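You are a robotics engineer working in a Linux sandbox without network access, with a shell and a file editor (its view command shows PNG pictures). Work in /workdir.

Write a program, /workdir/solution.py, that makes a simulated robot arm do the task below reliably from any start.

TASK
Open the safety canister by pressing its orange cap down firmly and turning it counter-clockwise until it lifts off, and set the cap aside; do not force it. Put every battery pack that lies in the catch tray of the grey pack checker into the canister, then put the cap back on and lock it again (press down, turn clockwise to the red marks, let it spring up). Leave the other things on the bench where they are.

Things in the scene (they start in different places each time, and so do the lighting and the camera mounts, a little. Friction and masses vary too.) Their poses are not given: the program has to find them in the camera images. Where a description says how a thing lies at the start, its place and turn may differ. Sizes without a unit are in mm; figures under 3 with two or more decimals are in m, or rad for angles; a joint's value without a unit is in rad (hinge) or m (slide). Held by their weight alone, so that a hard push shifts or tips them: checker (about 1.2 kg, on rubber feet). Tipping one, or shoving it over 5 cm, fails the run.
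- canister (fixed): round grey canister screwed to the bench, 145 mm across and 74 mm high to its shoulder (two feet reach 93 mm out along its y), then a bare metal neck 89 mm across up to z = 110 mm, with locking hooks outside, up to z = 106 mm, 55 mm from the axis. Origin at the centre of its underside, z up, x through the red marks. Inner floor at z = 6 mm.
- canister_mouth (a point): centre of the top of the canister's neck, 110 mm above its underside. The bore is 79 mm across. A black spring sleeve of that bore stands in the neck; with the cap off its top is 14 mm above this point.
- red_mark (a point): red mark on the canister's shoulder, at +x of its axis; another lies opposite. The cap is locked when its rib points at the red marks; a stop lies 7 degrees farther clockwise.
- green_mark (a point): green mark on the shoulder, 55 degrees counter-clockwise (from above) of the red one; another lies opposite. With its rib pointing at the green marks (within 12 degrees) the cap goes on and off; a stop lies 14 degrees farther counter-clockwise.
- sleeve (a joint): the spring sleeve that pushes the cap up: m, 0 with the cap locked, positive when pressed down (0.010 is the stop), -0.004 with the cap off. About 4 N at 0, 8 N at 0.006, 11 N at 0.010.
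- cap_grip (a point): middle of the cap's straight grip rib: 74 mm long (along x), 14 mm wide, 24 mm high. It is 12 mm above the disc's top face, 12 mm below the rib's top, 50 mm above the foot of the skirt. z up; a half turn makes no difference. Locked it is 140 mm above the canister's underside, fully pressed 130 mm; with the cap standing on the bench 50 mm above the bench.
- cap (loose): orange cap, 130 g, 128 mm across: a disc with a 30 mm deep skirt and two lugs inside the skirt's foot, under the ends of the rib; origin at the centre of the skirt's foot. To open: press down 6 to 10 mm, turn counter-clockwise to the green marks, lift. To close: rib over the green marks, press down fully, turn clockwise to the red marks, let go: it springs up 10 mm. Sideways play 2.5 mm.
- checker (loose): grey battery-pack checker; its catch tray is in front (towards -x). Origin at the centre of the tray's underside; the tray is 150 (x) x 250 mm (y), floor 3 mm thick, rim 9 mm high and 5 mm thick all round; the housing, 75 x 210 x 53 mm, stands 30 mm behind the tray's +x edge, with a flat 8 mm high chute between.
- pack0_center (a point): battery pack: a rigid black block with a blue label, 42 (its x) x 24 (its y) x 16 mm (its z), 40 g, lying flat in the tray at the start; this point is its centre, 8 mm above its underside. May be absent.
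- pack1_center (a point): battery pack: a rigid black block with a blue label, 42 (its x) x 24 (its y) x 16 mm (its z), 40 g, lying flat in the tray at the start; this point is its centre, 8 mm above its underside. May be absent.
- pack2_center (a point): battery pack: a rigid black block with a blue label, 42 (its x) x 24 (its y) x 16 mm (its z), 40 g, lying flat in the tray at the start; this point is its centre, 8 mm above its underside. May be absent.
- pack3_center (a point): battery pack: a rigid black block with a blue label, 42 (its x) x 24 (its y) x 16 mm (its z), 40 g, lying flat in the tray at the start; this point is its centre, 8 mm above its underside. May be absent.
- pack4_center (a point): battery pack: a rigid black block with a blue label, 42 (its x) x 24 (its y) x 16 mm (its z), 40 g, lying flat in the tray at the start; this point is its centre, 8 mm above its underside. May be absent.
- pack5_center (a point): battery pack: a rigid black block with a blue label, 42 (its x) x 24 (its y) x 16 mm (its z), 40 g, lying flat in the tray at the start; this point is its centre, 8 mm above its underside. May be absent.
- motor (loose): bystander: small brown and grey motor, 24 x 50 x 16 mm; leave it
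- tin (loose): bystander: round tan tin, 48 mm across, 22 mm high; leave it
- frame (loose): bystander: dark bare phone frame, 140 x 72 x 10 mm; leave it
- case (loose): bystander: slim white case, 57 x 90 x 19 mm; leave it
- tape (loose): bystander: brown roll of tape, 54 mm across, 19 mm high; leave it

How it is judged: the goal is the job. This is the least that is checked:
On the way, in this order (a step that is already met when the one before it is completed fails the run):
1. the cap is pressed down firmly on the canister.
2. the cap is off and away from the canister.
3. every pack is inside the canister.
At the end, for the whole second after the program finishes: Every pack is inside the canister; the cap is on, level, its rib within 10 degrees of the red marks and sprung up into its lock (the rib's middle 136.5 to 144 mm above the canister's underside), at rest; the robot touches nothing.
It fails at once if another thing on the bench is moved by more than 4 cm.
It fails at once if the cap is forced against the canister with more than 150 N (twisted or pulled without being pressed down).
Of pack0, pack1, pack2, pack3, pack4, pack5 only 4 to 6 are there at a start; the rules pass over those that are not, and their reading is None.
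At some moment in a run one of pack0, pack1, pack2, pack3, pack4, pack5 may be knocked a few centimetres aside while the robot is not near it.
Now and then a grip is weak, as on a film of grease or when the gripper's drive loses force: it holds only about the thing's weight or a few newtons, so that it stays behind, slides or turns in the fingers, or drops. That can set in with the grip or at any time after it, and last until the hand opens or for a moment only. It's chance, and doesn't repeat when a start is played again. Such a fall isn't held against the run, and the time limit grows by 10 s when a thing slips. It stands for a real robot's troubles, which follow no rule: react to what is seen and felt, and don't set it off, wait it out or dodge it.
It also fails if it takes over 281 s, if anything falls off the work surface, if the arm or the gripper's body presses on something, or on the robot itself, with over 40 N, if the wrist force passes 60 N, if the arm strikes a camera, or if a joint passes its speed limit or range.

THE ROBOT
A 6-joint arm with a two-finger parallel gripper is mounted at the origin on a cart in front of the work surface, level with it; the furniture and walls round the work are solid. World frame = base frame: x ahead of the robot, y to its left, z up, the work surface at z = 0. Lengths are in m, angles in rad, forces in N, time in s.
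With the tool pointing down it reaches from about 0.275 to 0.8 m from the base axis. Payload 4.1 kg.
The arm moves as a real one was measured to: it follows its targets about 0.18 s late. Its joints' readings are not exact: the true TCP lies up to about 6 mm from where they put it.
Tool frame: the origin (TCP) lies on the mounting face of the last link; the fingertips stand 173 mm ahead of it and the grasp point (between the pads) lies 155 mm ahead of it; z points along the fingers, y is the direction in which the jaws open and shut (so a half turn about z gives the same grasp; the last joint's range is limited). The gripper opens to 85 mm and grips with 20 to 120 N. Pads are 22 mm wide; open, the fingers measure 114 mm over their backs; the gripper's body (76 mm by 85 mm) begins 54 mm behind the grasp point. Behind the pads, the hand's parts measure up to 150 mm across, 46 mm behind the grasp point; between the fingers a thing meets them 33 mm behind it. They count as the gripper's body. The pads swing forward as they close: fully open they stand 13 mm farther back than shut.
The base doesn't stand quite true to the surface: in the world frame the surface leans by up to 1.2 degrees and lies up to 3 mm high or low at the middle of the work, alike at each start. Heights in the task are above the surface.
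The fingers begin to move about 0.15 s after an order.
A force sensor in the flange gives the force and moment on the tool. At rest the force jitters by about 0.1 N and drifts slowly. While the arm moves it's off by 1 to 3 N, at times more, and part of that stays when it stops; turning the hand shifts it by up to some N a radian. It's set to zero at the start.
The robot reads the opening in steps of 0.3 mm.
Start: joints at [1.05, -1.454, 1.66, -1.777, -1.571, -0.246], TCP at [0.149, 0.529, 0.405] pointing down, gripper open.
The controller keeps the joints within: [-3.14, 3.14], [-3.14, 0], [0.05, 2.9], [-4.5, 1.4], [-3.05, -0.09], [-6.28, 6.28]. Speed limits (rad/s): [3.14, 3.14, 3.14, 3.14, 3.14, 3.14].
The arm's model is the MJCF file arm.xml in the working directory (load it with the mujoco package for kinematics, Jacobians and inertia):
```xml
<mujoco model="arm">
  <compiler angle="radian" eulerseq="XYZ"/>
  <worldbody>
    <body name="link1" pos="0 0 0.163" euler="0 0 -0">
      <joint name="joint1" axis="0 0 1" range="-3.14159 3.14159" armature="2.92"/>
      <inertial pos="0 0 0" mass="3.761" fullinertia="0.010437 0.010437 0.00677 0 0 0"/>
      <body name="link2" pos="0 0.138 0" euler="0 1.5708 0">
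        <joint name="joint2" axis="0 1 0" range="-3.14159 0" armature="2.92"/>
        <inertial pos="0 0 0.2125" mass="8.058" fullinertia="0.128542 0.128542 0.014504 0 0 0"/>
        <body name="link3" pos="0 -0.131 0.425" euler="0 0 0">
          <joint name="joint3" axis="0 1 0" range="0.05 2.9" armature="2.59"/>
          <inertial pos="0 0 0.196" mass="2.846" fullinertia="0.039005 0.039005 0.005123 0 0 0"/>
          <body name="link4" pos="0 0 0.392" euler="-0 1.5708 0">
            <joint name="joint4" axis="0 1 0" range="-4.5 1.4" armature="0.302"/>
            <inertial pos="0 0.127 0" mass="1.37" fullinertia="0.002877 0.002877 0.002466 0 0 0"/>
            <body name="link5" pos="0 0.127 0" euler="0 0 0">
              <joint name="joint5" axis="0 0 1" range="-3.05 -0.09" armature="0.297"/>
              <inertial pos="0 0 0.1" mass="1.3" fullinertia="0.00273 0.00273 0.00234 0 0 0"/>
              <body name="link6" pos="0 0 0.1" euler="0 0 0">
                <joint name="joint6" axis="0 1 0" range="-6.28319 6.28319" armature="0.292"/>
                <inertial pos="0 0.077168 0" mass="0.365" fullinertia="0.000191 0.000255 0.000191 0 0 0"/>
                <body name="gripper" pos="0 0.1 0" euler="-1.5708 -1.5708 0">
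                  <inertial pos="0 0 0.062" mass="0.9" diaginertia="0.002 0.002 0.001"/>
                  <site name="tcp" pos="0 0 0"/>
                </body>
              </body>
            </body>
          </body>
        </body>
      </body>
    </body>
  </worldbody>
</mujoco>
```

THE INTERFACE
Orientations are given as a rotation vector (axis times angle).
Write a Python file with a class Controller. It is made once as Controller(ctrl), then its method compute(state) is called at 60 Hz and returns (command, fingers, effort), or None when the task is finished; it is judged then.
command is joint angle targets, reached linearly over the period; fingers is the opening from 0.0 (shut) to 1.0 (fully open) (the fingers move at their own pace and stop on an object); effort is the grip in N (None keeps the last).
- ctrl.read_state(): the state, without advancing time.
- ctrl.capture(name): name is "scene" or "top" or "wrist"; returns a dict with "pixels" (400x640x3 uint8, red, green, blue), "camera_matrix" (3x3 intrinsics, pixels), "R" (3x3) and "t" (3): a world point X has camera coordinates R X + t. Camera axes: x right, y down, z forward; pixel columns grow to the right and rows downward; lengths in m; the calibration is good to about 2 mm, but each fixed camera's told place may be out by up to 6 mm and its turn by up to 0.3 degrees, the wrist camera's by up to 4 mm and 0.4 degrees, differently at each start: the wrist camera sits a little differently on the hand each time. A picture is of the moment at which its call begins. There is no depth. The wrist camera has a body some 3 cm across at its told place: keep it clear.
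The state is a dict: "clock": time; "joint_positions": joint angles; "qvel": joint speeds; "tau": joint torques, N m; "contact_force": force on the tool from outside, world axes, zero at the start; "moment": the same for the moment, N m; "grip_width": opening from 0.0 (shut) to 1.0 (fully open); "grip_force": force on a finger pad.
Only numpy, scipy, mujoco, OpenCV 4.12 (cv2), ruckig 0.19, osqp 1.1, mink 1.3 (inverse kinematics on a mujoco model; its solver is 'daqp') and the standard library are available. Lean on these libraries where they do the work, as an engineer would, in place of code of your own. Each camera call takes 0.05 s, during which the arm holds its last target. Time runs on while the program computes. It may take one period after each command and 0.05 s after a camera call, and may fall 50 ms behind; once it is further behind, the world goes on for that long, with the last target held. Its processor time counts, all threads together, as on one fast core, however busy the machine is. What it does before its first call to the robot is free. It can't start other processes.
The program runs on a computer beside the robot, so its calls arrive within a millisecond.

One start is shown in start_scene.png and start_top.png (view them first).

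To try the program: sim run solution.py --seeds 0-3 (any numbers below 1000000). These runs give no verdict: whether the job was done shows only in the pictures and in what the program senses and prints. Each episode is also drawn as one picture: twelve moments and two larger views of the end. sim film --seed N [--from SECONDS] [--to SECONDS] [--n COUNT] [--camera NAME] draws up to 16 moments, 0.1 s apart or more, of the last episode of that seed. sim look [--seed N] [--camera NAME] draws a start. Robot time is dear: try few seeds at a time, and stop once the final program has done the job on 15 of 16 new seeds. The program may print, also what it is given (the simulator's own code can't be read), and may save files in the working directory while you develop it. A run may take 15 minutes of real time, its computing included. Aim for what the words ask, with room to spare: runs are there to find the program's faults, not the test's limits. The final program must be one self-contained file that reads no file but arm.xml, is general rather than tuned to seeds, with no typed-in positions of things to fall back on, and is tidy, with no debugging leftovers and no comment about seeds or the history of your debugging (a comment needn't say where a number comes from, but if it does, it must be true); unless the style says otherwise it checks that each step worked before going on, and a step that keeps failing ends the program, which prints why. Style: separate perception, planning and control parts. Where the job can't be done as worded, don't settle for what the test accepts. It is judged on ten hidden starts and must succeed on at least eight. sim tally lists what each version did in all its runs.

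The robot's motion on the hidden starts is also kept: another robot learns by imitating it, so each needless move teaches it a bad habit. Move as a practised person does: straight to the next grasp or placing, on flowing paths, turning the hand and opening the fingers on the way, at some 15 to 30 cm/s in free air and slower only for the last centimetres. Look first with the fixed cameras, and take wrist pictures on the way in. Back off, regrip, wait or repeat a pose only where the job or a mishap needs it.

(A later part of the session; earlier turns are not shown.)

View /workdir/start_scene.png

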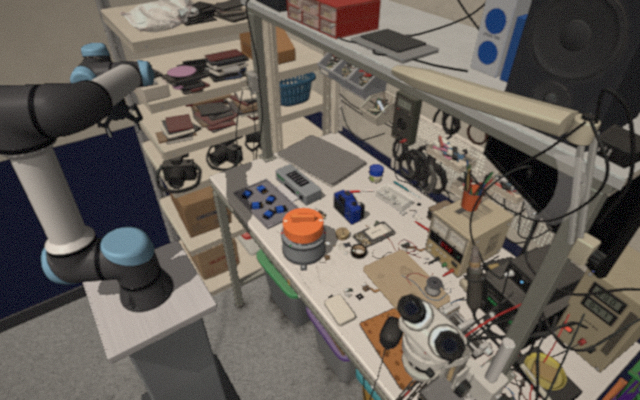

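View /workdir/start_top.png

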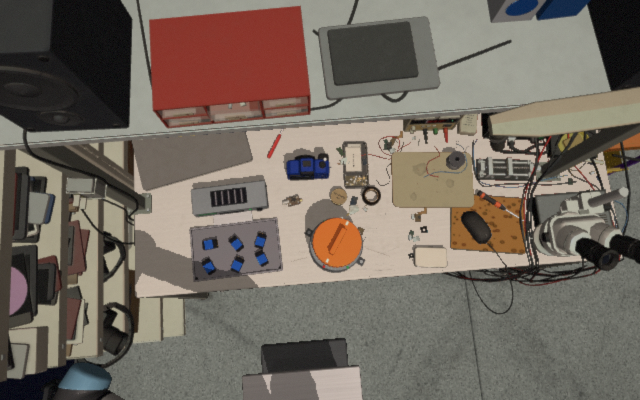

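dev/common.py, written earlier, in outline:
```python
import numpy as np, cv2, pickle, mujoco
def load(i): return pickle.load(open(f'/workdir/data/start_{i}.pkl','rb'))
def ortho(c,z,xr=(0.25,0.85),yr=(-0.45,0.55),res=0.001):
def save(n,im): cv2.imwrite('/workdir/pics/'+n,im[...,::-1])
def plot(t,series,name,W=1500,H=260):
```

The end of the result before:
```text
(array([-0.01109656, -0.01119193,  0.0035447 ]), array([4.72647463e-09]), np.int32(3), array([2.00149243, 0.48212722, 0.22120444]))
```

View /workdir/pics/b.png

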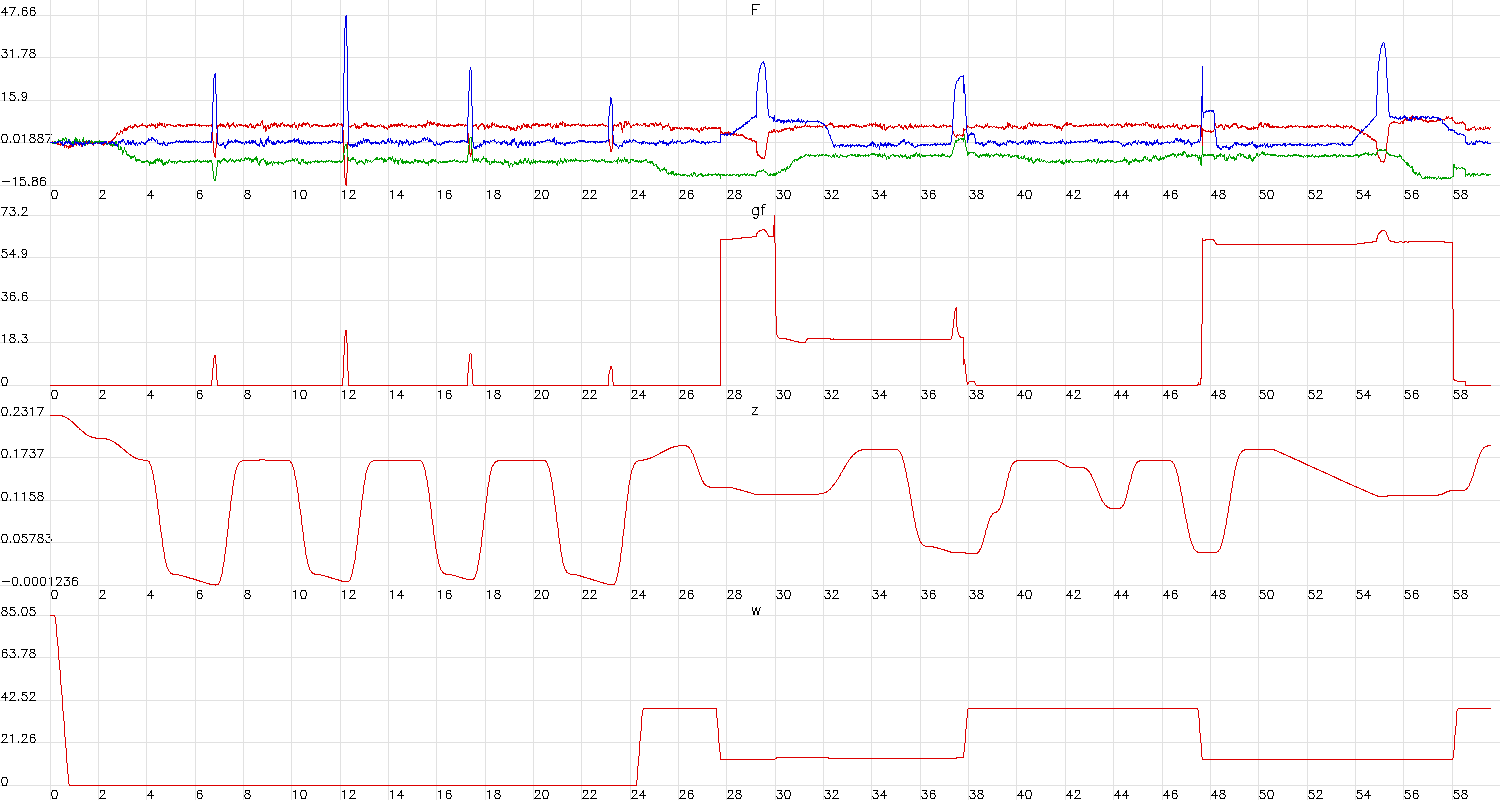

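```bash
cd /workdir/dev; cat > p1.py <<'E'
"""Open the safety canister, put the checker's battery packs into it and lock it again.

Parts: geometry and robot model, perception, planning, control, and the task that ties them
together. Units are m, rad, N and s. All poses are in the bench frame (the base frame turned so
that z is normal to the bench) and are arrays (x, y, z, yaw, pitch, roll). The hand's pose is that
of the point between its shut fingertips, with its yaw along the tool's x axis; the cap's pose is
that of the middle of its disc's top face, with its yaw along the rib.
"""
from collections import deque
from dataclasses import dataclass

import cv2
import mink
import mujoco
import numpy as np
import ruckig
from scipy.optimize import least_squares
from scipy.spatial.transform import Rotation

cv2.setNumThreads(1)

# ======================================================================== geometry and robot model

PERIOD = 1 / 60
CAPTURE_TIME = 0.05
ARM_LAG = 0.18
FINGER_LAG = 0.15
TIP_REACH = 0.173
FULL_OPENING = 0.085
BENCH_SLOPE = (-0.0111, -0.0112)      # dz/dx and dz/dy in the base frame, measured by touch

BODY_RADIUS, SHOULDER_Z = 0.0725, 0.074
HOOK_RADIUS, SLEEVE_Z = 0.055, 0.124
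BORE_RADIUS = 0.0395
FOOT_REACH = 0.093
MARK_RADIUS = 0.068
UNLOCK_TURN = np.radians(55)

CAP_RADIUS, CAP_HEIGHT = 0.064, 0.038
RIB = np.array([0.074, 0.014, 0.024])
TICK_RADIUS = 0.054                   # the white ticks on the disc, in line with the rib
LOCKED_Z, PRESSED_Z, LOOSE_Z = 0.128, 0.118, 0.132     # of the disc's top face

PACK = np.array([0.042, 0.024, 0.016])
LABEL_LENGTH, LABEL_SHIFT = 0.024, 0.003               # the label is a band, a little off centre
TRAY = np.array([0.150, 0.250])
TRAY_FLOOR_Z, RIM_Z, RIM_WIDTH = 0.003, 0.009, 0.005
HOUSING, HOUSING_GAP = np.array([0.075, 0.210, 0.053]), 0.030

POINT_DOWN = np.diag([1.0, -1.0, -1.0])
CUBE = np.array([[x, y, z] for x in (-0.5, 0.5) for y in (-0.5, 0.5) for z in (-0.5, 0.5)])


def make_pose(xy, z, yaw, pitch=0.0, roll=0.0):
    return np.array([xy[0], xy[1], z, yaw, pitch, roll])


def raised(pose, height):
    return pose + [0, 0, height, 0, 0, 0]


def at_height(pose, z):
    return raised(pose, z - pose[2])


def attitude(pose):
    return Rotation.from_euler("ZYX", pose[3:]).as_matrix()


def heading(yaw):
    return np.array([np.cos(yaw), np.sin(yaw)])


def turn2(yaw):
    c, s = np.cos(yaw), np.sin(yaw)
    return np.array([[c, -s], [s, c]])


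def nearest_turn(angle, reference, period=np.pi):
    """The equivalent of `angle` that lies closest to `reference`."""
    return reference + (angle - reference + period / 2) % period - period / 2


def apart(a, b):
    """Horizontal distance."""
    return float(np.hypot(a[0] - b[0], a[1] - b[1]))


def box_distance(points, centre, yaw, size):
    """Signed horizontal distance from points to a rectangle."""
    beyond = np.abs((points[..., :2] - centre) @ turn2(yaw)) - size[:2] / 2
    return np.linalg.norm(np.maximum(beyond, 0), axis=-1) + np.minimum(beyond.max(axis=-1), 0)


class Arm:
    """Kinematics between joint angles and the hand's pose."""

    def __init__(self):
        model = mujoco.MjModel.from_xml_path("arm.xml")
        self.sensed = mink.Configuration(model)
        self.planned = mink.Configuration(model)
        self.task = mink.FrameTask("tcp", "site", position_cost=1.0, orientation_cost=1.0)
        self.limits = [mink.ConfigurationLimit(model)]
        self.base_from_bench = Rotation.from_rotvec(
            [BENCH_SLOPE[1], -BENCH_SLOPE[0], 0]).as_matrix()

    def flange(self, joints):
        """Position and rotation of the tool frame."""
        self.sensed.update(joints)
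        frame = self.sensed.get_transform_frame_to_world("tcp", "site")
        return (self.base_from_bench.T @ frame.translation(),
                self.base_from_bench.T @ frame.rotation().as_matrix())

    def hand_pose(self, joints):
        position, rotation = self.flange(joints)
        angles = Rotation.from_matrix(rotation @ POINT_DOWN).as_euler("ZYX")
        return np.r_[position + TIP_REACH * rotation[:, 2], angles]

    def joints_for(self, pose, joints):
        """The joint angles near `joints` that give the hand this pose."""
        rotation = self.base_from_bench @ attitude(pose) @ POINT_DOWN
        position = self.base_from_bench @ pose[:3] - TIP_REACH * rotation[:, 2]
        self.task.set_target(
            mink.SE3.from_rotation_and_translation(mink.SO3.from_matrix(rotation), position))
        self.planned.update(joints)
        for _ in range(2):
            speed = mink.solve_ik(self.planned, [self.task], PERIOD, "daqp", damping=1e-8,
                                  limits=self.limits)
            self.planned.integrate_inplace(speed, PERIOD)
        return self.planned.q.copy()


@dataclass
class Pack:
    """A pack seen outside the canister; `size` is its extent along its yaw, across it, and up."""
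    xy: np.ndarray
    yaw: float
    size: np.ndarray
    base_z: float
    settled: bool = True              # whether it lies squarely on one of its faces
    tries: int = 0


@dataclass
class Scene:
    """What is known about the bench."""
    axis: np.ndarray                  # the canister's
    red_yaw: float
    cap: np.ndarray
    tray_xy: np.ndarray
    tray_yaw: float
    packs: list
    level: float = 0.0                # the bench's height as the arm's readings have it

    def tray_distance(self, points):
        return box_distance(points, self.tray_xy, self.tray_yaw, TRAY)

    def housing_distance(self, points):
        behind = (TRAY[0] + HOUSING[0]) / 2 + HOUSING_GAP
        centre = self.tray_xy + behind * heading(self.tray_yaw)
        return box_distance(points, centre, self.tray_yaw, HOUSING)

    def support_z(self, xy):
        """Height above the bench of what a loose thing at xy would lie on."""
        if apart(xy, self.axis) < HOOK_RADIUS - 0.005:
            return SLEEVE_Z
        if apart(xy, self.axis) < BODY_RADIUS:
            return SHOULDER_Z
        if apart(xy, self.cap) < CAP_RADIUS:
            return self.cap[2] - self.level
        if self.housing_distance(xy) < 0:
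            return HOUSING[2]
        return TRAY_FLOOR_Z if self.tray_distance(xy) < 0 else 0.0


# ====================================================================================== perception

class View:
    """A picture and its camera's model; `hidden` marks the pixels that the hand may cover."""

    def __init__(self, pixels, matrix, rotation, origin):
        self.pixels, self.matrix, self.rotation, self.origin = pixels, matrix, rotation, origin
        self.hidden = np.ones(pixels.shape[:2], np.uint8)
        self.hidden[2:-2, 2:-2] = 0

    def project(self, points):
        rays = (points - self.origin) @ (self.matrix @ self.rotation).T
        return rays[..., :2] / rays[..., 2:]

    def on_plane(self, pixels, z):
        """Where the rays through the pixels meet the horizontal plane at height z."""
        pixels = np.asarray(pixels, float)
        rays = np.concatenate([pixels, np.ones_like(pixels[..., :1])], axis=-1)
        rays = rays @ np.linalg.inv(self.matrix).T @ self.rotation
        return self.origin[:2] + rays[..., :2] * (z - self.origin[2]) / rays[..., 2:]

    def sample(self, image, points):
        """Values of an image at a two-dimensional array of points in space."""
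        return cv2.remap(image, self.project(points).astype(np.float32), None, cv2.INTER_LINEAR)

    def covers(self, pixels):
        u, v = np.round(pixels).astype(int).T
        rows, columns = self.hidden.shape
        return self.hidden[np.clip(v, 0, rows - 1), np.clip(u, 0, columns - 1)] > 0

    def pixel_size(self, point):
        return ((point - self.origin) @ self.rotation[2]) / self.matrix[0, 0]


def with_z(xy, z):
    return np.concatenate([xy, np.full_like(xy[..., :1], z)], axis=-1)


def grid(xs, ys):
    return np.stack(np.meshgrid(xs, ys, indexing="ij"), axis=-1)


def outlines(mask):
    return cv2.findContours(mask, cv2.RETR_EXTERNAL, cv2.CHAIN_APPROX_NONE)[0]


def colour_mask(view, low, high):
    return cv2.inRange(cv2.cvtColor(view.pixels, cv2.COLOR_RGB2HSV), low, high)


COMPASS = heading(np.linspace(0, 2 * np.pi, 48, endpoint=False))


def extents(outline):
    """How far a pixel outline reaches in each COMPASS direction, and its pixels that do so."""
    reach = outline @ COMPASS
    return reach.max(axis=0) + 0.4, outline[reach.argmax(axis=0)]


# ---- the wrist camera's seat on the hand

def pad_edges():
    """Points on the outlines of the open pads' black faces in the tool frame, with tangents."""
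    near, far, inner, outer, corner, tip = PAD_SHAPE
    lines = [((near, -outer, 0.127), (near, -outer, 0.153), 10),
             ((near, -outer + 0.0004, corner), (near, -inner - 0.0006, corner), 4),
             ((0.005, -inner, tip), (-0.005, -inner, tip), 6),
             ((far, -inner, 0.153), (far, -inner, 0.127), 10),
             ((near, outer, 0.153), (near, outer, 0.127), 10),
             ((near, inner + 0.0006, corner), (near, outer - 0.0004, corner), 4),
             ((-0.005, inner, tip), (0.005, inner, tip), 6),
             ((far, inner, 0.142), (far, inner, 0.153), 6)]
    points = np.vstack([np.linspace(a, b, n) for a, b, n in lines])
    tangents = np.vstack([np.tile(np.subtract(b, a), (n, 1)) for a, b, n in lines])
    return points, tangents


PAD_SHAPE = (0.011, -0.011, 0.0425, 0.0443, 0.157, 0.160)


def reseated(view, error):
    """The view with its camera shifted by error[:3] and turned by error[3:]."""
    return View(view.pixels, view.matrix, cv2.Rodrigues(error[3:])[0] @ view.rotation,
                view.origin + error[:3])


def calibrate_wrist(view):
    """The wrist camera's mounting error, from a view (in the tool frame) of the open pads."""
    shade = cv2.GaussianBlur(np.log(view.pixels.mean(axis=2, dtype=np.float32) + 10), (0, 0), 0.6)
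    points, tangents = pad_edges()
    edge = view.project(points)
    along = view.project(points + 0.01 * tangents) - edge
    normal = along[:, ::-1] * [1, -1] / np.linalg.norm(along, axis=1, keepdims=True)

    def contrast(pixels, reach):
        outside, inside = (cv2.remap(shade, (pixels + side * reach * normal).astype(np.float32),
                                     None, cv2.INTER_LINEAR) for side in (1, -1))
        return outside - inside

    shifts = grid(np.arange(-18, 19), np.arange(-18, 19)).reshape(-1, 1, 2)
    votes = np.clip(contrast(edge + shifts, 1.5), -0.6, 0.6)
    for pad in (points[:, 1] < 0, points[:, 1] > 0):
        edge[pad] += shifts[votes[:, pad].sum(axis=1).argmax()]
    steps = np.linspace(-3, 3, 25)[:, None]
    for _ in range(2):
        weight = np.maximum(contrast(edge + steps[..., None] * normal, 0.7), 1e-3) ** 3
        found = edge + normal * ((weight * steps).sum(axis=0) / weight.sum(axis=0))[:, None]
        fit = least_squares(
            lambda e: np.r_[((reseated(view, e).project(points) - found) * normal).sum(axis=1),
                            e[:3] / 0.005, e[3:] / 0.004],
            np.zeros(6), x_scale=0.001, loss="soft_l1", f_scale=0.5, ftol=1e-4)
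        edge = reseated(view, fit.x).project(points)
    return fit.x if np.median(np.abs(fit.fun)) < 1.0 else None


def hide_fingers(view, flange, rotation, opening):
    """Mark in a wrist view where the fingers and their links can be."""
    inner = opening / 2
    tip = TIP_REACH - 0.013 * (opening / FULL_OPENING) ** 3
    parts = [((0, inner + 0.004, tip - 0.019), (0.025, 0.011, 0.041)),
             ((0, inner + 0.009, tip - 0.032), (0.018, 0.016, 0.040)),
             ((0, inner + 0.017, tip - 0.058), (0.040, 0.040, 0.036))]
    for centre, size in parts:
        for side in (1, -1):
            corners = flange + ((centre + CUBE * size) * [1, side, 1]) @ rotation.T
            hull = cv2.convexHull(np.round(view.project(corners)).astype(np.int32))
            cv2.fillConvexPoly(view.hidden, hull, 1)


# ---- the cap and the canister

ORANGE = ((4, 140, 45), (24, 255, 255))
RING = heading(np.linspace(0, 2 * np.pi, 64, endpoint=False)).T
CAP_SHAPE = np.vstack([with_z(RING * 0.0625, 0.0), with_z(RING * CAP_RADIUS, -0.004),
                       with_z(RING * CAP_RADIUS, -CAP_HEIGHT), (CUBE + [0, 0, 0.5]) * RIB])


def cap_outline(view, expected=None, heights=(LOCKED_Z,)):
    """The outline of the orange patch that is most like the cap, or None."""
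    best, best_error = None, 0.04
    for outline in outlines(colour_mask(view, *ORANGE)):
        if cv2.contourArea(outline) < 400:
            continue
        hull = cv2.convexHull(outline)[:, 0].astype(float)
        for z in heights if expected is None else [expected[2]]:
            flat = view.on_plane(hull, z).astype(np.float32)
            centre, radius = cv2.minEnclosingCircle(flat)
            error = abs(radius - CAP_RADIUS) + radius - np.sqrt(cv2.contourArea(flat) / np.pi)
            if expected is not None:
                error = 0.5 * error + 0.2 * apart(centre, expected)
            if error < best_error:
                best, best_error = (hull, make_pose(centre, z, 0.0)), error
    return best


def rib_yaw(view, cap):
    """The rib's yaw nearest the given one, from the white ticks; None if they do not show."""
    red, _, blue = cv2.split(view.pixels.astype(np.float32))
    white = np.clip(blue / (red + 10) - 0.3, 0, 0.5) * (red > 60) * (view.hidden == 0)
    angles = np.radians(np.arange(-180, 180, 0.5))
    ring = np.linspace(-0.003, 0.003, 5)[:, None, None] + TICK_RADIUS
    ring = cap[:3] + with_z(ring * heading(angles).T, 0.0) @ attitude(cap).T
    profile = view.sample(white.astype(np.float32), ring).mean(axis=0)
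    peaks = np.maximum(profile - np.maximum(np.roll(profile, 20), np.roll(profile, -20)), 0)
    peaks = peaks[:360] + peaks[360:]
    window = peaks.argmax() + np.arange(-18, 19)
    weight = peaks[window % 360]
    if weight.max() < 0.08:
        return None
    return nearest_turn(cap[3] + np.radians(0.5 * np.average(window, weights=weight)), cap[3])


def fit_cap(view, hull, guess, spread):
    """Fit the cap's silhouette to an outline; `spread` is the doubt in (z, pitch, roll)."""
    reach, pixels = extents(hull)
    clear = ~view.covers(pixels)
    if clear.sum() < len(clear) / 3:
        return None
    free = [0, 1, 2, 4, 5]

    def misfit(values):
        pose = guess.copy()
        pose[free] = values
        model = view.project(pose[:3] + CAP_SHAPE @ attitude(pose).T) @ COMPASS
        return np.r_[(model.max(axis=0) - reach)[clear], (values[2:] - guess[free][2:]) / spread]

    fit = least_squares(misfit, guess[free], x_scale=[1e-3] * 3 + [1e-2] * 2, loss="soft_l1",
                        ftol=1e-3, max_nfev=15)
    if np.median(np.abs(fit.fun[:-3])) > 1.5:
        return None
    cap = guess.copy()
    cap[free] = fit.x
    yaw = rib_yaw(view, cap)
    if yaw is None:
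        return None
    rotation = attitude(cap) @ attitude(make_pose((0, 0), 0, yaw - cap[3]))
    cap[3:] = Rotation.from_matrix(rotation).as_euler("ZYX")
    return cap


def find_cap(top, heights):
    """The cap's rough pose from the top camera, taking it to lie level at one of the heights."""
    found = cap_outline(top, heights=heights)
    return found and fit_cap(top, *found, spread=[1e-4, 1e-4, 1e-4])


def measure_cap(wrist, expected, level=True):
    """The cap's pose from the wrist camera; with `level` it is taken to lean as expected."""
    found = cap_outline(wrist, expected)
    if found is None:
        return None
    guess = np.r_[found[1][:2], expected[2:]]
    return fit_cap(wrist, found[0], guess, [0.05, 1e-3, 1e-3] if level else [0.05, 0.1, 0.1])


def red_mark_yaw(wrist, axis, level, expected):
    """The yaw of the red marks' line, from the mark that a wrist view shows; or None."""
    red = colour_mask(wrist, (0, 150, 50), (3, 255, 255))
    red |= colour_mask(wrist, (172, 150, 50), (180, 255, 255))
    _, _, stats, centres = cv2.connectedComponentsWithStats(red)
    for centre in centres[1:][stats[1:, cv2.CC_STAT_AREA] > 20]:
        offset = wrist.on_plane(centre, level + SHOULDER_Z) - axis
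        yaw = nearest_turn(np.arctan2(offset[1], offset[0]), expected)
        if abs(np.linalg.norm(offset) - MARK_RADIUS) < 0.006 and abs(yaw - expected) < 0.25:
            return yaw
    return None


# ---- the packs and the tray

BLUE = ((104, 125, 45), (117, 255, 255))
LYING, ON_EDGE, ON_END = PACK, PACK[[0, 2, 1]], PACK[[1, 2, 0]]
BOX_FACES = [(axis, side) for axis in range(3) for side in (-1, 1)]


def darkness(view, points):
    """Mean of minus the log brightness over each row of points."""
    values = view.sample(view.pixels, points).max(axis=-1).astype(float)
    return -np.log(values + 15).mean(axis=-1)


def black_ends(view, label_xy, z, yaws):
    """For each yaw, how well the picture shows a pack's black ends there, the long one ahead."""
    ends = grid([-0.015, 0.0145, 0.018, 0.0215], [-0.005, 0, 0.005]).reshape(-1, 2)
    beyond = grid([-0.0235], [-0.005, 0, 0.005]).reshape(-1, 2)
    turns = np.array([turn2(yaw).T for yaw in yaws])
    return (darkness(view, with_z(label_xy + ends @ turns, z))
            - 0.1 * darkness(view, with_z(label_xy + beyond @ turns, z)))


def find_packs(top):
    """Rough poses of the packs within reach in the top view, taking them to lie flat."""
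    packs, z = [], TRAY_FLOOR_Z + PACK[2]
    yaws = np.radians(np.arange(0, 360, 5))
    _, _, stats, centres = cv2.connectedComponentsWithStats(colour_mask(top, *BLUE))
    for stat, centre in zip(stats[1:], centres[1:]):
        xy = top.on_plane(centre, z)
        share = stat[cv2.CC_STAT_AREA] * top.pixel_size(np.r_[xy, z]) ** 2 / LABEL_LENGTH ** 2
        if 0.45 < share < 1.8 and xy[0] > 0.3 and np.linalg.norm(xy) < 0.8:
            score = black_ends(top, xy, z, yaws)
            yaw = yaws[sum(np.roll(score, k) for k in range(-3, 4)).argmax()]
            packs.append(Pack(xy + LABEL_SHIFT * heading(yaw), yaw, LYING, TRAY_FLOOR_Z))
    return packs


def fit_label(view, reach, xy, yaw, size, base_z):
    """Fit the visible part of a pack's label to an outline: (x, y, yaw) and the rms error."""
    length_axis = int(size.argmax())
    band = size.copy()
    band[length_axis] = LABEL_LENGTH
    centre = np.r_[xy, base_z + size[2] / 2]
    eye = (view.origin - centre) @ attitude(make_pose(xy, 0, yaw))
    shown = np.zeros(len(CUBE), bool)
    for axis, side in BOX_FACES:
        if axis != length_axis and side * eye[axis] > band[axis] / 2:
            shown |= CUBE[:, axis] * side > 0
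    if not shown.any():
        return None, np.inf
    corners = CUBE[shown] * band

    def misfit(values):
        points = np.c_[values[:2] + corners[:, :2] @ turn2(values[2]).T, centre[2] + corners[:, 2]]
        return (view.project(points) @ COMPASS).max(axis=0) - reach

    fit = least_squares(misfit, np.r_[xy, yaw], method="lm", ftol=1e-3)
    return fit.x, fit.fun.std() * view.pixel_size(centre) + abs(fit.fun.mean()) * view.pixel_size(centre) / 2


def measure_pack(wrist, outline, scene):
    """The pack whose label has this outline in a wrist view, or None if it is no pack's."""
    middle = outline.mean(axis=0)
    for base in sorted({SLEEVE_Z, SHOULDER_Z, HOUSING[2], CAP_HEIGHT, TRAY_FLOOR_Z, 0.0},
                       reverse=True):
        base_z = scene.level + base
        xy = wrist.on_plane(middle, base_z + PACK[2])
        if scene.support_z(xy) > base - 0.002:
            pack = fit_pack(wrist, outline, base_z)
            if pack is not None and (pack.settled or base < RIM_Z):
                return pack
    return None


def fit_pack(wrist, outline, base_z):
    reach, _ = extents(outline)
    top = wrist.on_plane(outline, base_z + PACK[2]).astype(np.float32)
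    xy, sides, angle = cv2.minAreaRect(top)
    if not 0.018 < max(sides) < 0.050:
        return None
    yaws = np.radians(angle + np.arange(0, 360, 90))
    yaw = yaws[black_ends(wrist, np.array(xy), base_z + PACK[2], yaws).argmax()]
    fits = []
    for size, turn in ((LYING, 0), (ON_EDGE, 0), (ON_END, 0), (ON_END, np.pi / 2)):
        fits.append((*fit_label(wrist, reach, xy, yaw + turn, size, base_z), size))
        if fits[-1][1] < SETTLED_MISFIT:
            break
    values, error, size = min(fits, key=lambda fit: fit[1])
    if error > 0.003:
        return None
    xy, yaw = values[:2], values[2]
    if size is not ON_END:
        yaws = yaw + np.array([0, np.pi])
        yaw = yaws[black_ends(wrist, xy, base_z + size[2], yaws).argmax()]
        xy = xy + LABEL_SHIFT * heading(yaw)
    return Pack(xy, yaw, size, base_z, settled=error < SETTLED_MISFIT)


SETTLED_MISFIT = 0.0008


def measure_packs(wrist, scene):
    """The packs outside the canister that a wrist view shows whole, and its mask of blue."""
    blue = colour_mask(wrist, *BLUE)
    packs = []
    for outline in outlines(blue):
        points = outline[:, 0].astype(float)
        if not 150 < cv2.contourArea(outline) < 9000 or wrist.covers(points).any():
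            continue
        in_bore = np.linalg.norm(wrist.on_plane(points, scene.level + SLEEVE_Z) - scene.axis, axis=1)
        if in_bore.max() > BORE_RADIUS + 0.003:
            packs.append(measure_pack(wrist, cv2.convexHull(outline)[:, 0].astype(float), scene))
    return [pack for pack in packs if pack is not None], blue


def find_tray(top, packs):
    """Centre and yaw of the tray: the darker rectangle of its size that holds most packs."""
    spots = np.array([pack.xy for pack in packs])
    middle, step = np.median(spots, axis=0), 0.002
    offsets = grid(*[np.arange(-130, 131) * step] * 2)
    shade = np.log(top.pixels.mean(axis=2, dtype=np.float32) + 10)
    rows, columns = np.round(TRAY / step / 2).astype(int)
    best = (-np.inf, None, None)
    for yaw in np.radians(np.arange(-45, 45, 1.5)):
        points = middle + offsets @ turn2(yaw).T
        patch = top.sample(shade, with_z(points, RIM_Z))
        down = cv2.blur(np.clip(cv2.Sobel(patch, -1, 0, 1), -0.6, 0.6), (2 * columns + 1, 1))
        across = cv2.blur(np.clip(cv2.Sobel(patch, -1, 1, 0), -0.6, 0.6), (1, 2 * rows + 1))
        score = (np.roll(down, -rows, 0) - np.roll(down, rows, 0)
                 + np.roll(across, -columns, 1) - np.roll(across, columns, 1))
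        inner = np.s_[130 - rows:131 + rows, 130 - columns:131 + columns]
        if score[inner].max() > best[0]:
            best = (score[inner].max(), points[inner].reshape(-1, 2)[score[inner].argmax()], yaw)
    return best[1:]


# ---- free room on the bench

MAP_STEP = 0.002
MAP = grid(np.arange(0.28, 0.80, MAP_STEP), np.arange(-0.55, 0.55, MAP_STEP))


def map_clutter(top, scene):
    """Over MAP: where there is a thing or no bench, and where there is only shade or litter."""
    colour = np.log(top.sample(top.pixels, with_z(MAP, 0.005)).astype(np.float32) + 10)
    shade = colour.mean(axis=2)
    from_axis = np.linalg.norm(MAP - scene.axis, axis=2)
    around = (from_axis > FOOT_REACH) & (from_axis < 0.25)
    lit = around & (shade > np.percentile(shade[around], 60))
    relative = cv2.GaussianBlur(colour - np.median(colour[lit], axis=0), (0, 0), 1.0)
    dim = -relative.mean(axis=2)
    tint = relative.max(axis=2) - relative.min(axis=2)
    plain = ((dim < 0.25) & (tint < 0.16)).astype(np.uint8)

    bench = np.zeros_like(plain)
    patches = outlines(cv2.morphologyEx(plain, cv2.MORPH_OPEN, np.ones((9, 9), np.uint8)))
    patches = [p for p in patches if cv2.contourArea(p) * MAP_STEP ** 2 > 0.01]
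    cv2.fillConvexPoly(bench, cv2.convexHull(np.vstack(patches)), 1)

    shadow = (dim < 0.85) & (tint < 0.2) & (from_axis < 0.2)
    things = ((plain == 0) & ~shadow).astype(np.uint8)
    things = cv2.morphologyEx(things, cv2.MORPH_CLOSE, np.ones((3, 3), np.uint8))
    solid = (bench == 0).astype(np.uint8)
    _, labels, stats, _ = cv2.connectedComponentsWithStats(things)
    solid[(stats[:, cv2.CC_STAT_AREA] * MAP_STEP ** 2 > 0.0005)[labels] & (labels > 0)] = 1
    # A white thing on the white bench shows only as a closed dark line.
    lines = cv2.morphologyEx(shade, cv2.MORPH_BLACKHAT, np.ones((7, 7), np.uint8)) > 0.06
    _, labels, stats, _ = cv2.connectedComponentsWithStats((~lines).astype(np.uint8), connectivity=4)
    area = stats[:, cv2.CC_STAT_AREA] * MAP_STEP ** 2
    solid[((area > 0.002) & (area < 0.008))[labels] & (plain > 0)] = 1
    solid[(from_axis < BODY_RADIUS + 0.010) | (scene.tray_distance(MAP) < 0.010)
          | (scene.housing_distance(MAP) < 0.005)] = 1
    return solid, ((plain == 0) | lines).astype(np.float32)
E
cat > p2a.py <<'E'
def parking_spots(solid, litter, scene):
    """Places for the cap, best first: clear of things, near the canister, off the packs' way."""
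    room = cv2.distanceTransform(np.pad(1 - solid, 1), cv2.DIST_L2, 5)[1:-1, 1:-1]
    room = room * MAP_STEP - CAP_RADIUS
    from_axis = np.linalg.norm(MAP - scene.axis, axis=2)
    way = scene.tray_xy - scene.axis
    along = np.clip((MAP - scene.axis) @ way / (way @ way), 0, 1)
    off_way = np.linalg.norm(MAP - scene.axis - along[..., None] * way, axis=2)
    width = int(2 * CAP_RADIUS / MAP_STEP)
    score = (np.minimum(room, 0.010) + 0.4 * np.minimum(room, 0.025)
             - 0.03 * cv2.blur(litter, (width, width))
             - 0.05 * np.abs(from_axis - 0.19) - 0.3 * np.maximum(0.17 - from_axis, 0)
             + 0.05 * np.minimum(off_way, 0.09))
    spots = []
    while len(spots) < 3:
        best = np.unravel_index(score.argmax(), score.shape)
        spots.append(MAP[best])
        print(round(room[best]*1000),round(from_axis[best]*1000),end=' | ')
        score[np.linalg.norm(MAP - MAP[best], axis=2) < 0.04] = -np.inf
    return spots
E
cat > t1.py <<'E'
import os,time,glob;os.chdir('/workdir')
from common import *
exec(open('dev/p1.py').read());exec(open('dev/p2a.py').read())
arm=Arm()
def view(c): return View(c['pixels'],c['camera_matrix'],c['R']@arm.base_from_bench,arm.base_from_bench.T@(-c['R'].T@c['t']))
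ims=[]
for i in range(len(glob.glob('data/start_*'))):
    t=time.time();top=view(load(i)['top']);cap=find_cap(top,(LOCKED_Z,));packs=find_packs(top);t1=time.time();xy,yaw=find_tray(top,packs);t2=time.time()
    sc=Scene(cap[:2],cap[3],cap,xy,yaw,packs);solid,lit=map_clutter(top,sc);sp=parking_spots(solid,lit,sc)
    print(i,cap.round(3)[:4],len(packs),np.diff([t,t1,t2,time.time()]).round(2))
    im=top.sample(top.pixels,with_z(MAP,.009));im[solid>0,0]=np.minimum(im[solid>0,0].astype(int)+60,255);im=cv2.resize(im,None,fx=2,fy=2)
    px=lambda p:(((np.array(p)-MAP[0,0])/MAP_STEP*2+.5)[...,::-1]).round().astype('i4')
    cv2.polylines(im,[px(xy+(np.array([[1,1],[1,-1],[-1,-1],[-1,1]])*TRAY/2)@turn2(yaw).T)],True,(0,255,0))
    for p in packs: cv2.polylines(im,[px(p.xy+(np.array([[1,1],[1,-1],[-1,-1],[-1,1]])*PACK[:2]/2)@turn2(p.yaw).T)],True,(255,255,0))
    cv2.circle(im,px(sp[0]),64,(0,0,255),2);cv2.line(im,px(cap[:2]-.06*heading(cap[3])),px(cap[:2]+.06*heading(cap[3])),(0,0,0))
    ims.append(cv2.resize(im[::-1,::-1][30:460,100:1060],None,fx=.66,fy=.66,interpolation=cv2.INTER_AREA))
sheet(ims[:18],'a.png',3)
if len(ims)>18: sheet(ims[18:],'b.png',3)
E
python t1.py
```

View /workdir/pics/a.png

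```text
30 190 | 25 195 | 40 234 | 0 [ 0.581  0.007  0.128 -0.665] 4 [0.03 0.31 0.11]
14 175 | 6 213 | 16 537 | 1 [ 0.499 -0.161  0.128  0.623] 4 [0.02 0.34 0.1 ]
22 218 | 16 184 | 12 260 | 2 [ 0.536 -0.094  0.128  0.161] 4 [0.02 0.33 0.1 ]
10 160 | 18 472 | 10 159 | 3 [ 0.472 -0.106  0.128 -0.599] 5 [0.02 0.34 0.1 ]
12 171 | 10 158 | 11 158 | 4 [ 0.502 -0.191  0.128 -0.612] 4 [0.02 0.33 0.1 ]
27 190 | 20 165 | 12 167 | 5 [ 0.549 -0.097  0.128 -0.182] 8 [0.02 0.33 0.1 ]
10 510 | -2 166 | 6 511 | 6 [ 0.547 -0.134  0.128 -0.675] 6 [0.03 0.34 0.1 ]
14 170 | 10 168 | 10 165 | 7 [ 0.507 -0.218  0.128  0.102] 6 [0.03 0.34 0.1 ]
43 190 | 26 221 | 14 171 | 8 [ 0.47  -0.053  0.128  0.392] 6 [0.02 0.34 0.11]
25 184 | 18 209 | 19 167 | 9 [ 0.451 -0.091  0.128 -0.681] 5 [0.02 0.33 0.1 ]
6 153 | 0 222 | 0 166 | 10 [ 0.551 -0.067  0.128 -0.468] 6 [0.02 0.34 0.11]
12 163 | 8 155 | 8 156 | 11 [ 0.52  -0.159  0.128 -0.472] 6 [0.02 0.32 0.1 ]
26 189 | 28 226 | 10 164 | 12 [ 0.466 -0.05   0.128 -0.472] 5 [0.02 0.32 0.1 ]
25 191 | 24 170 | 19 168 | 13 [ 0.489 -0.069  0.128 -0.367] 8 [0.02 0.3  0.1 ]
43 190 | 26 226 | 20 171 | 14 [ 0.548 -0.042  0.128 -0.542] 6 [0.02 0.3  0.09]
29 190 | 26 173 | 14 171 | 15 [ 0.474 -0.061  0.128 -0.633] 7 [0.02 0.31 0.1 ]
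```

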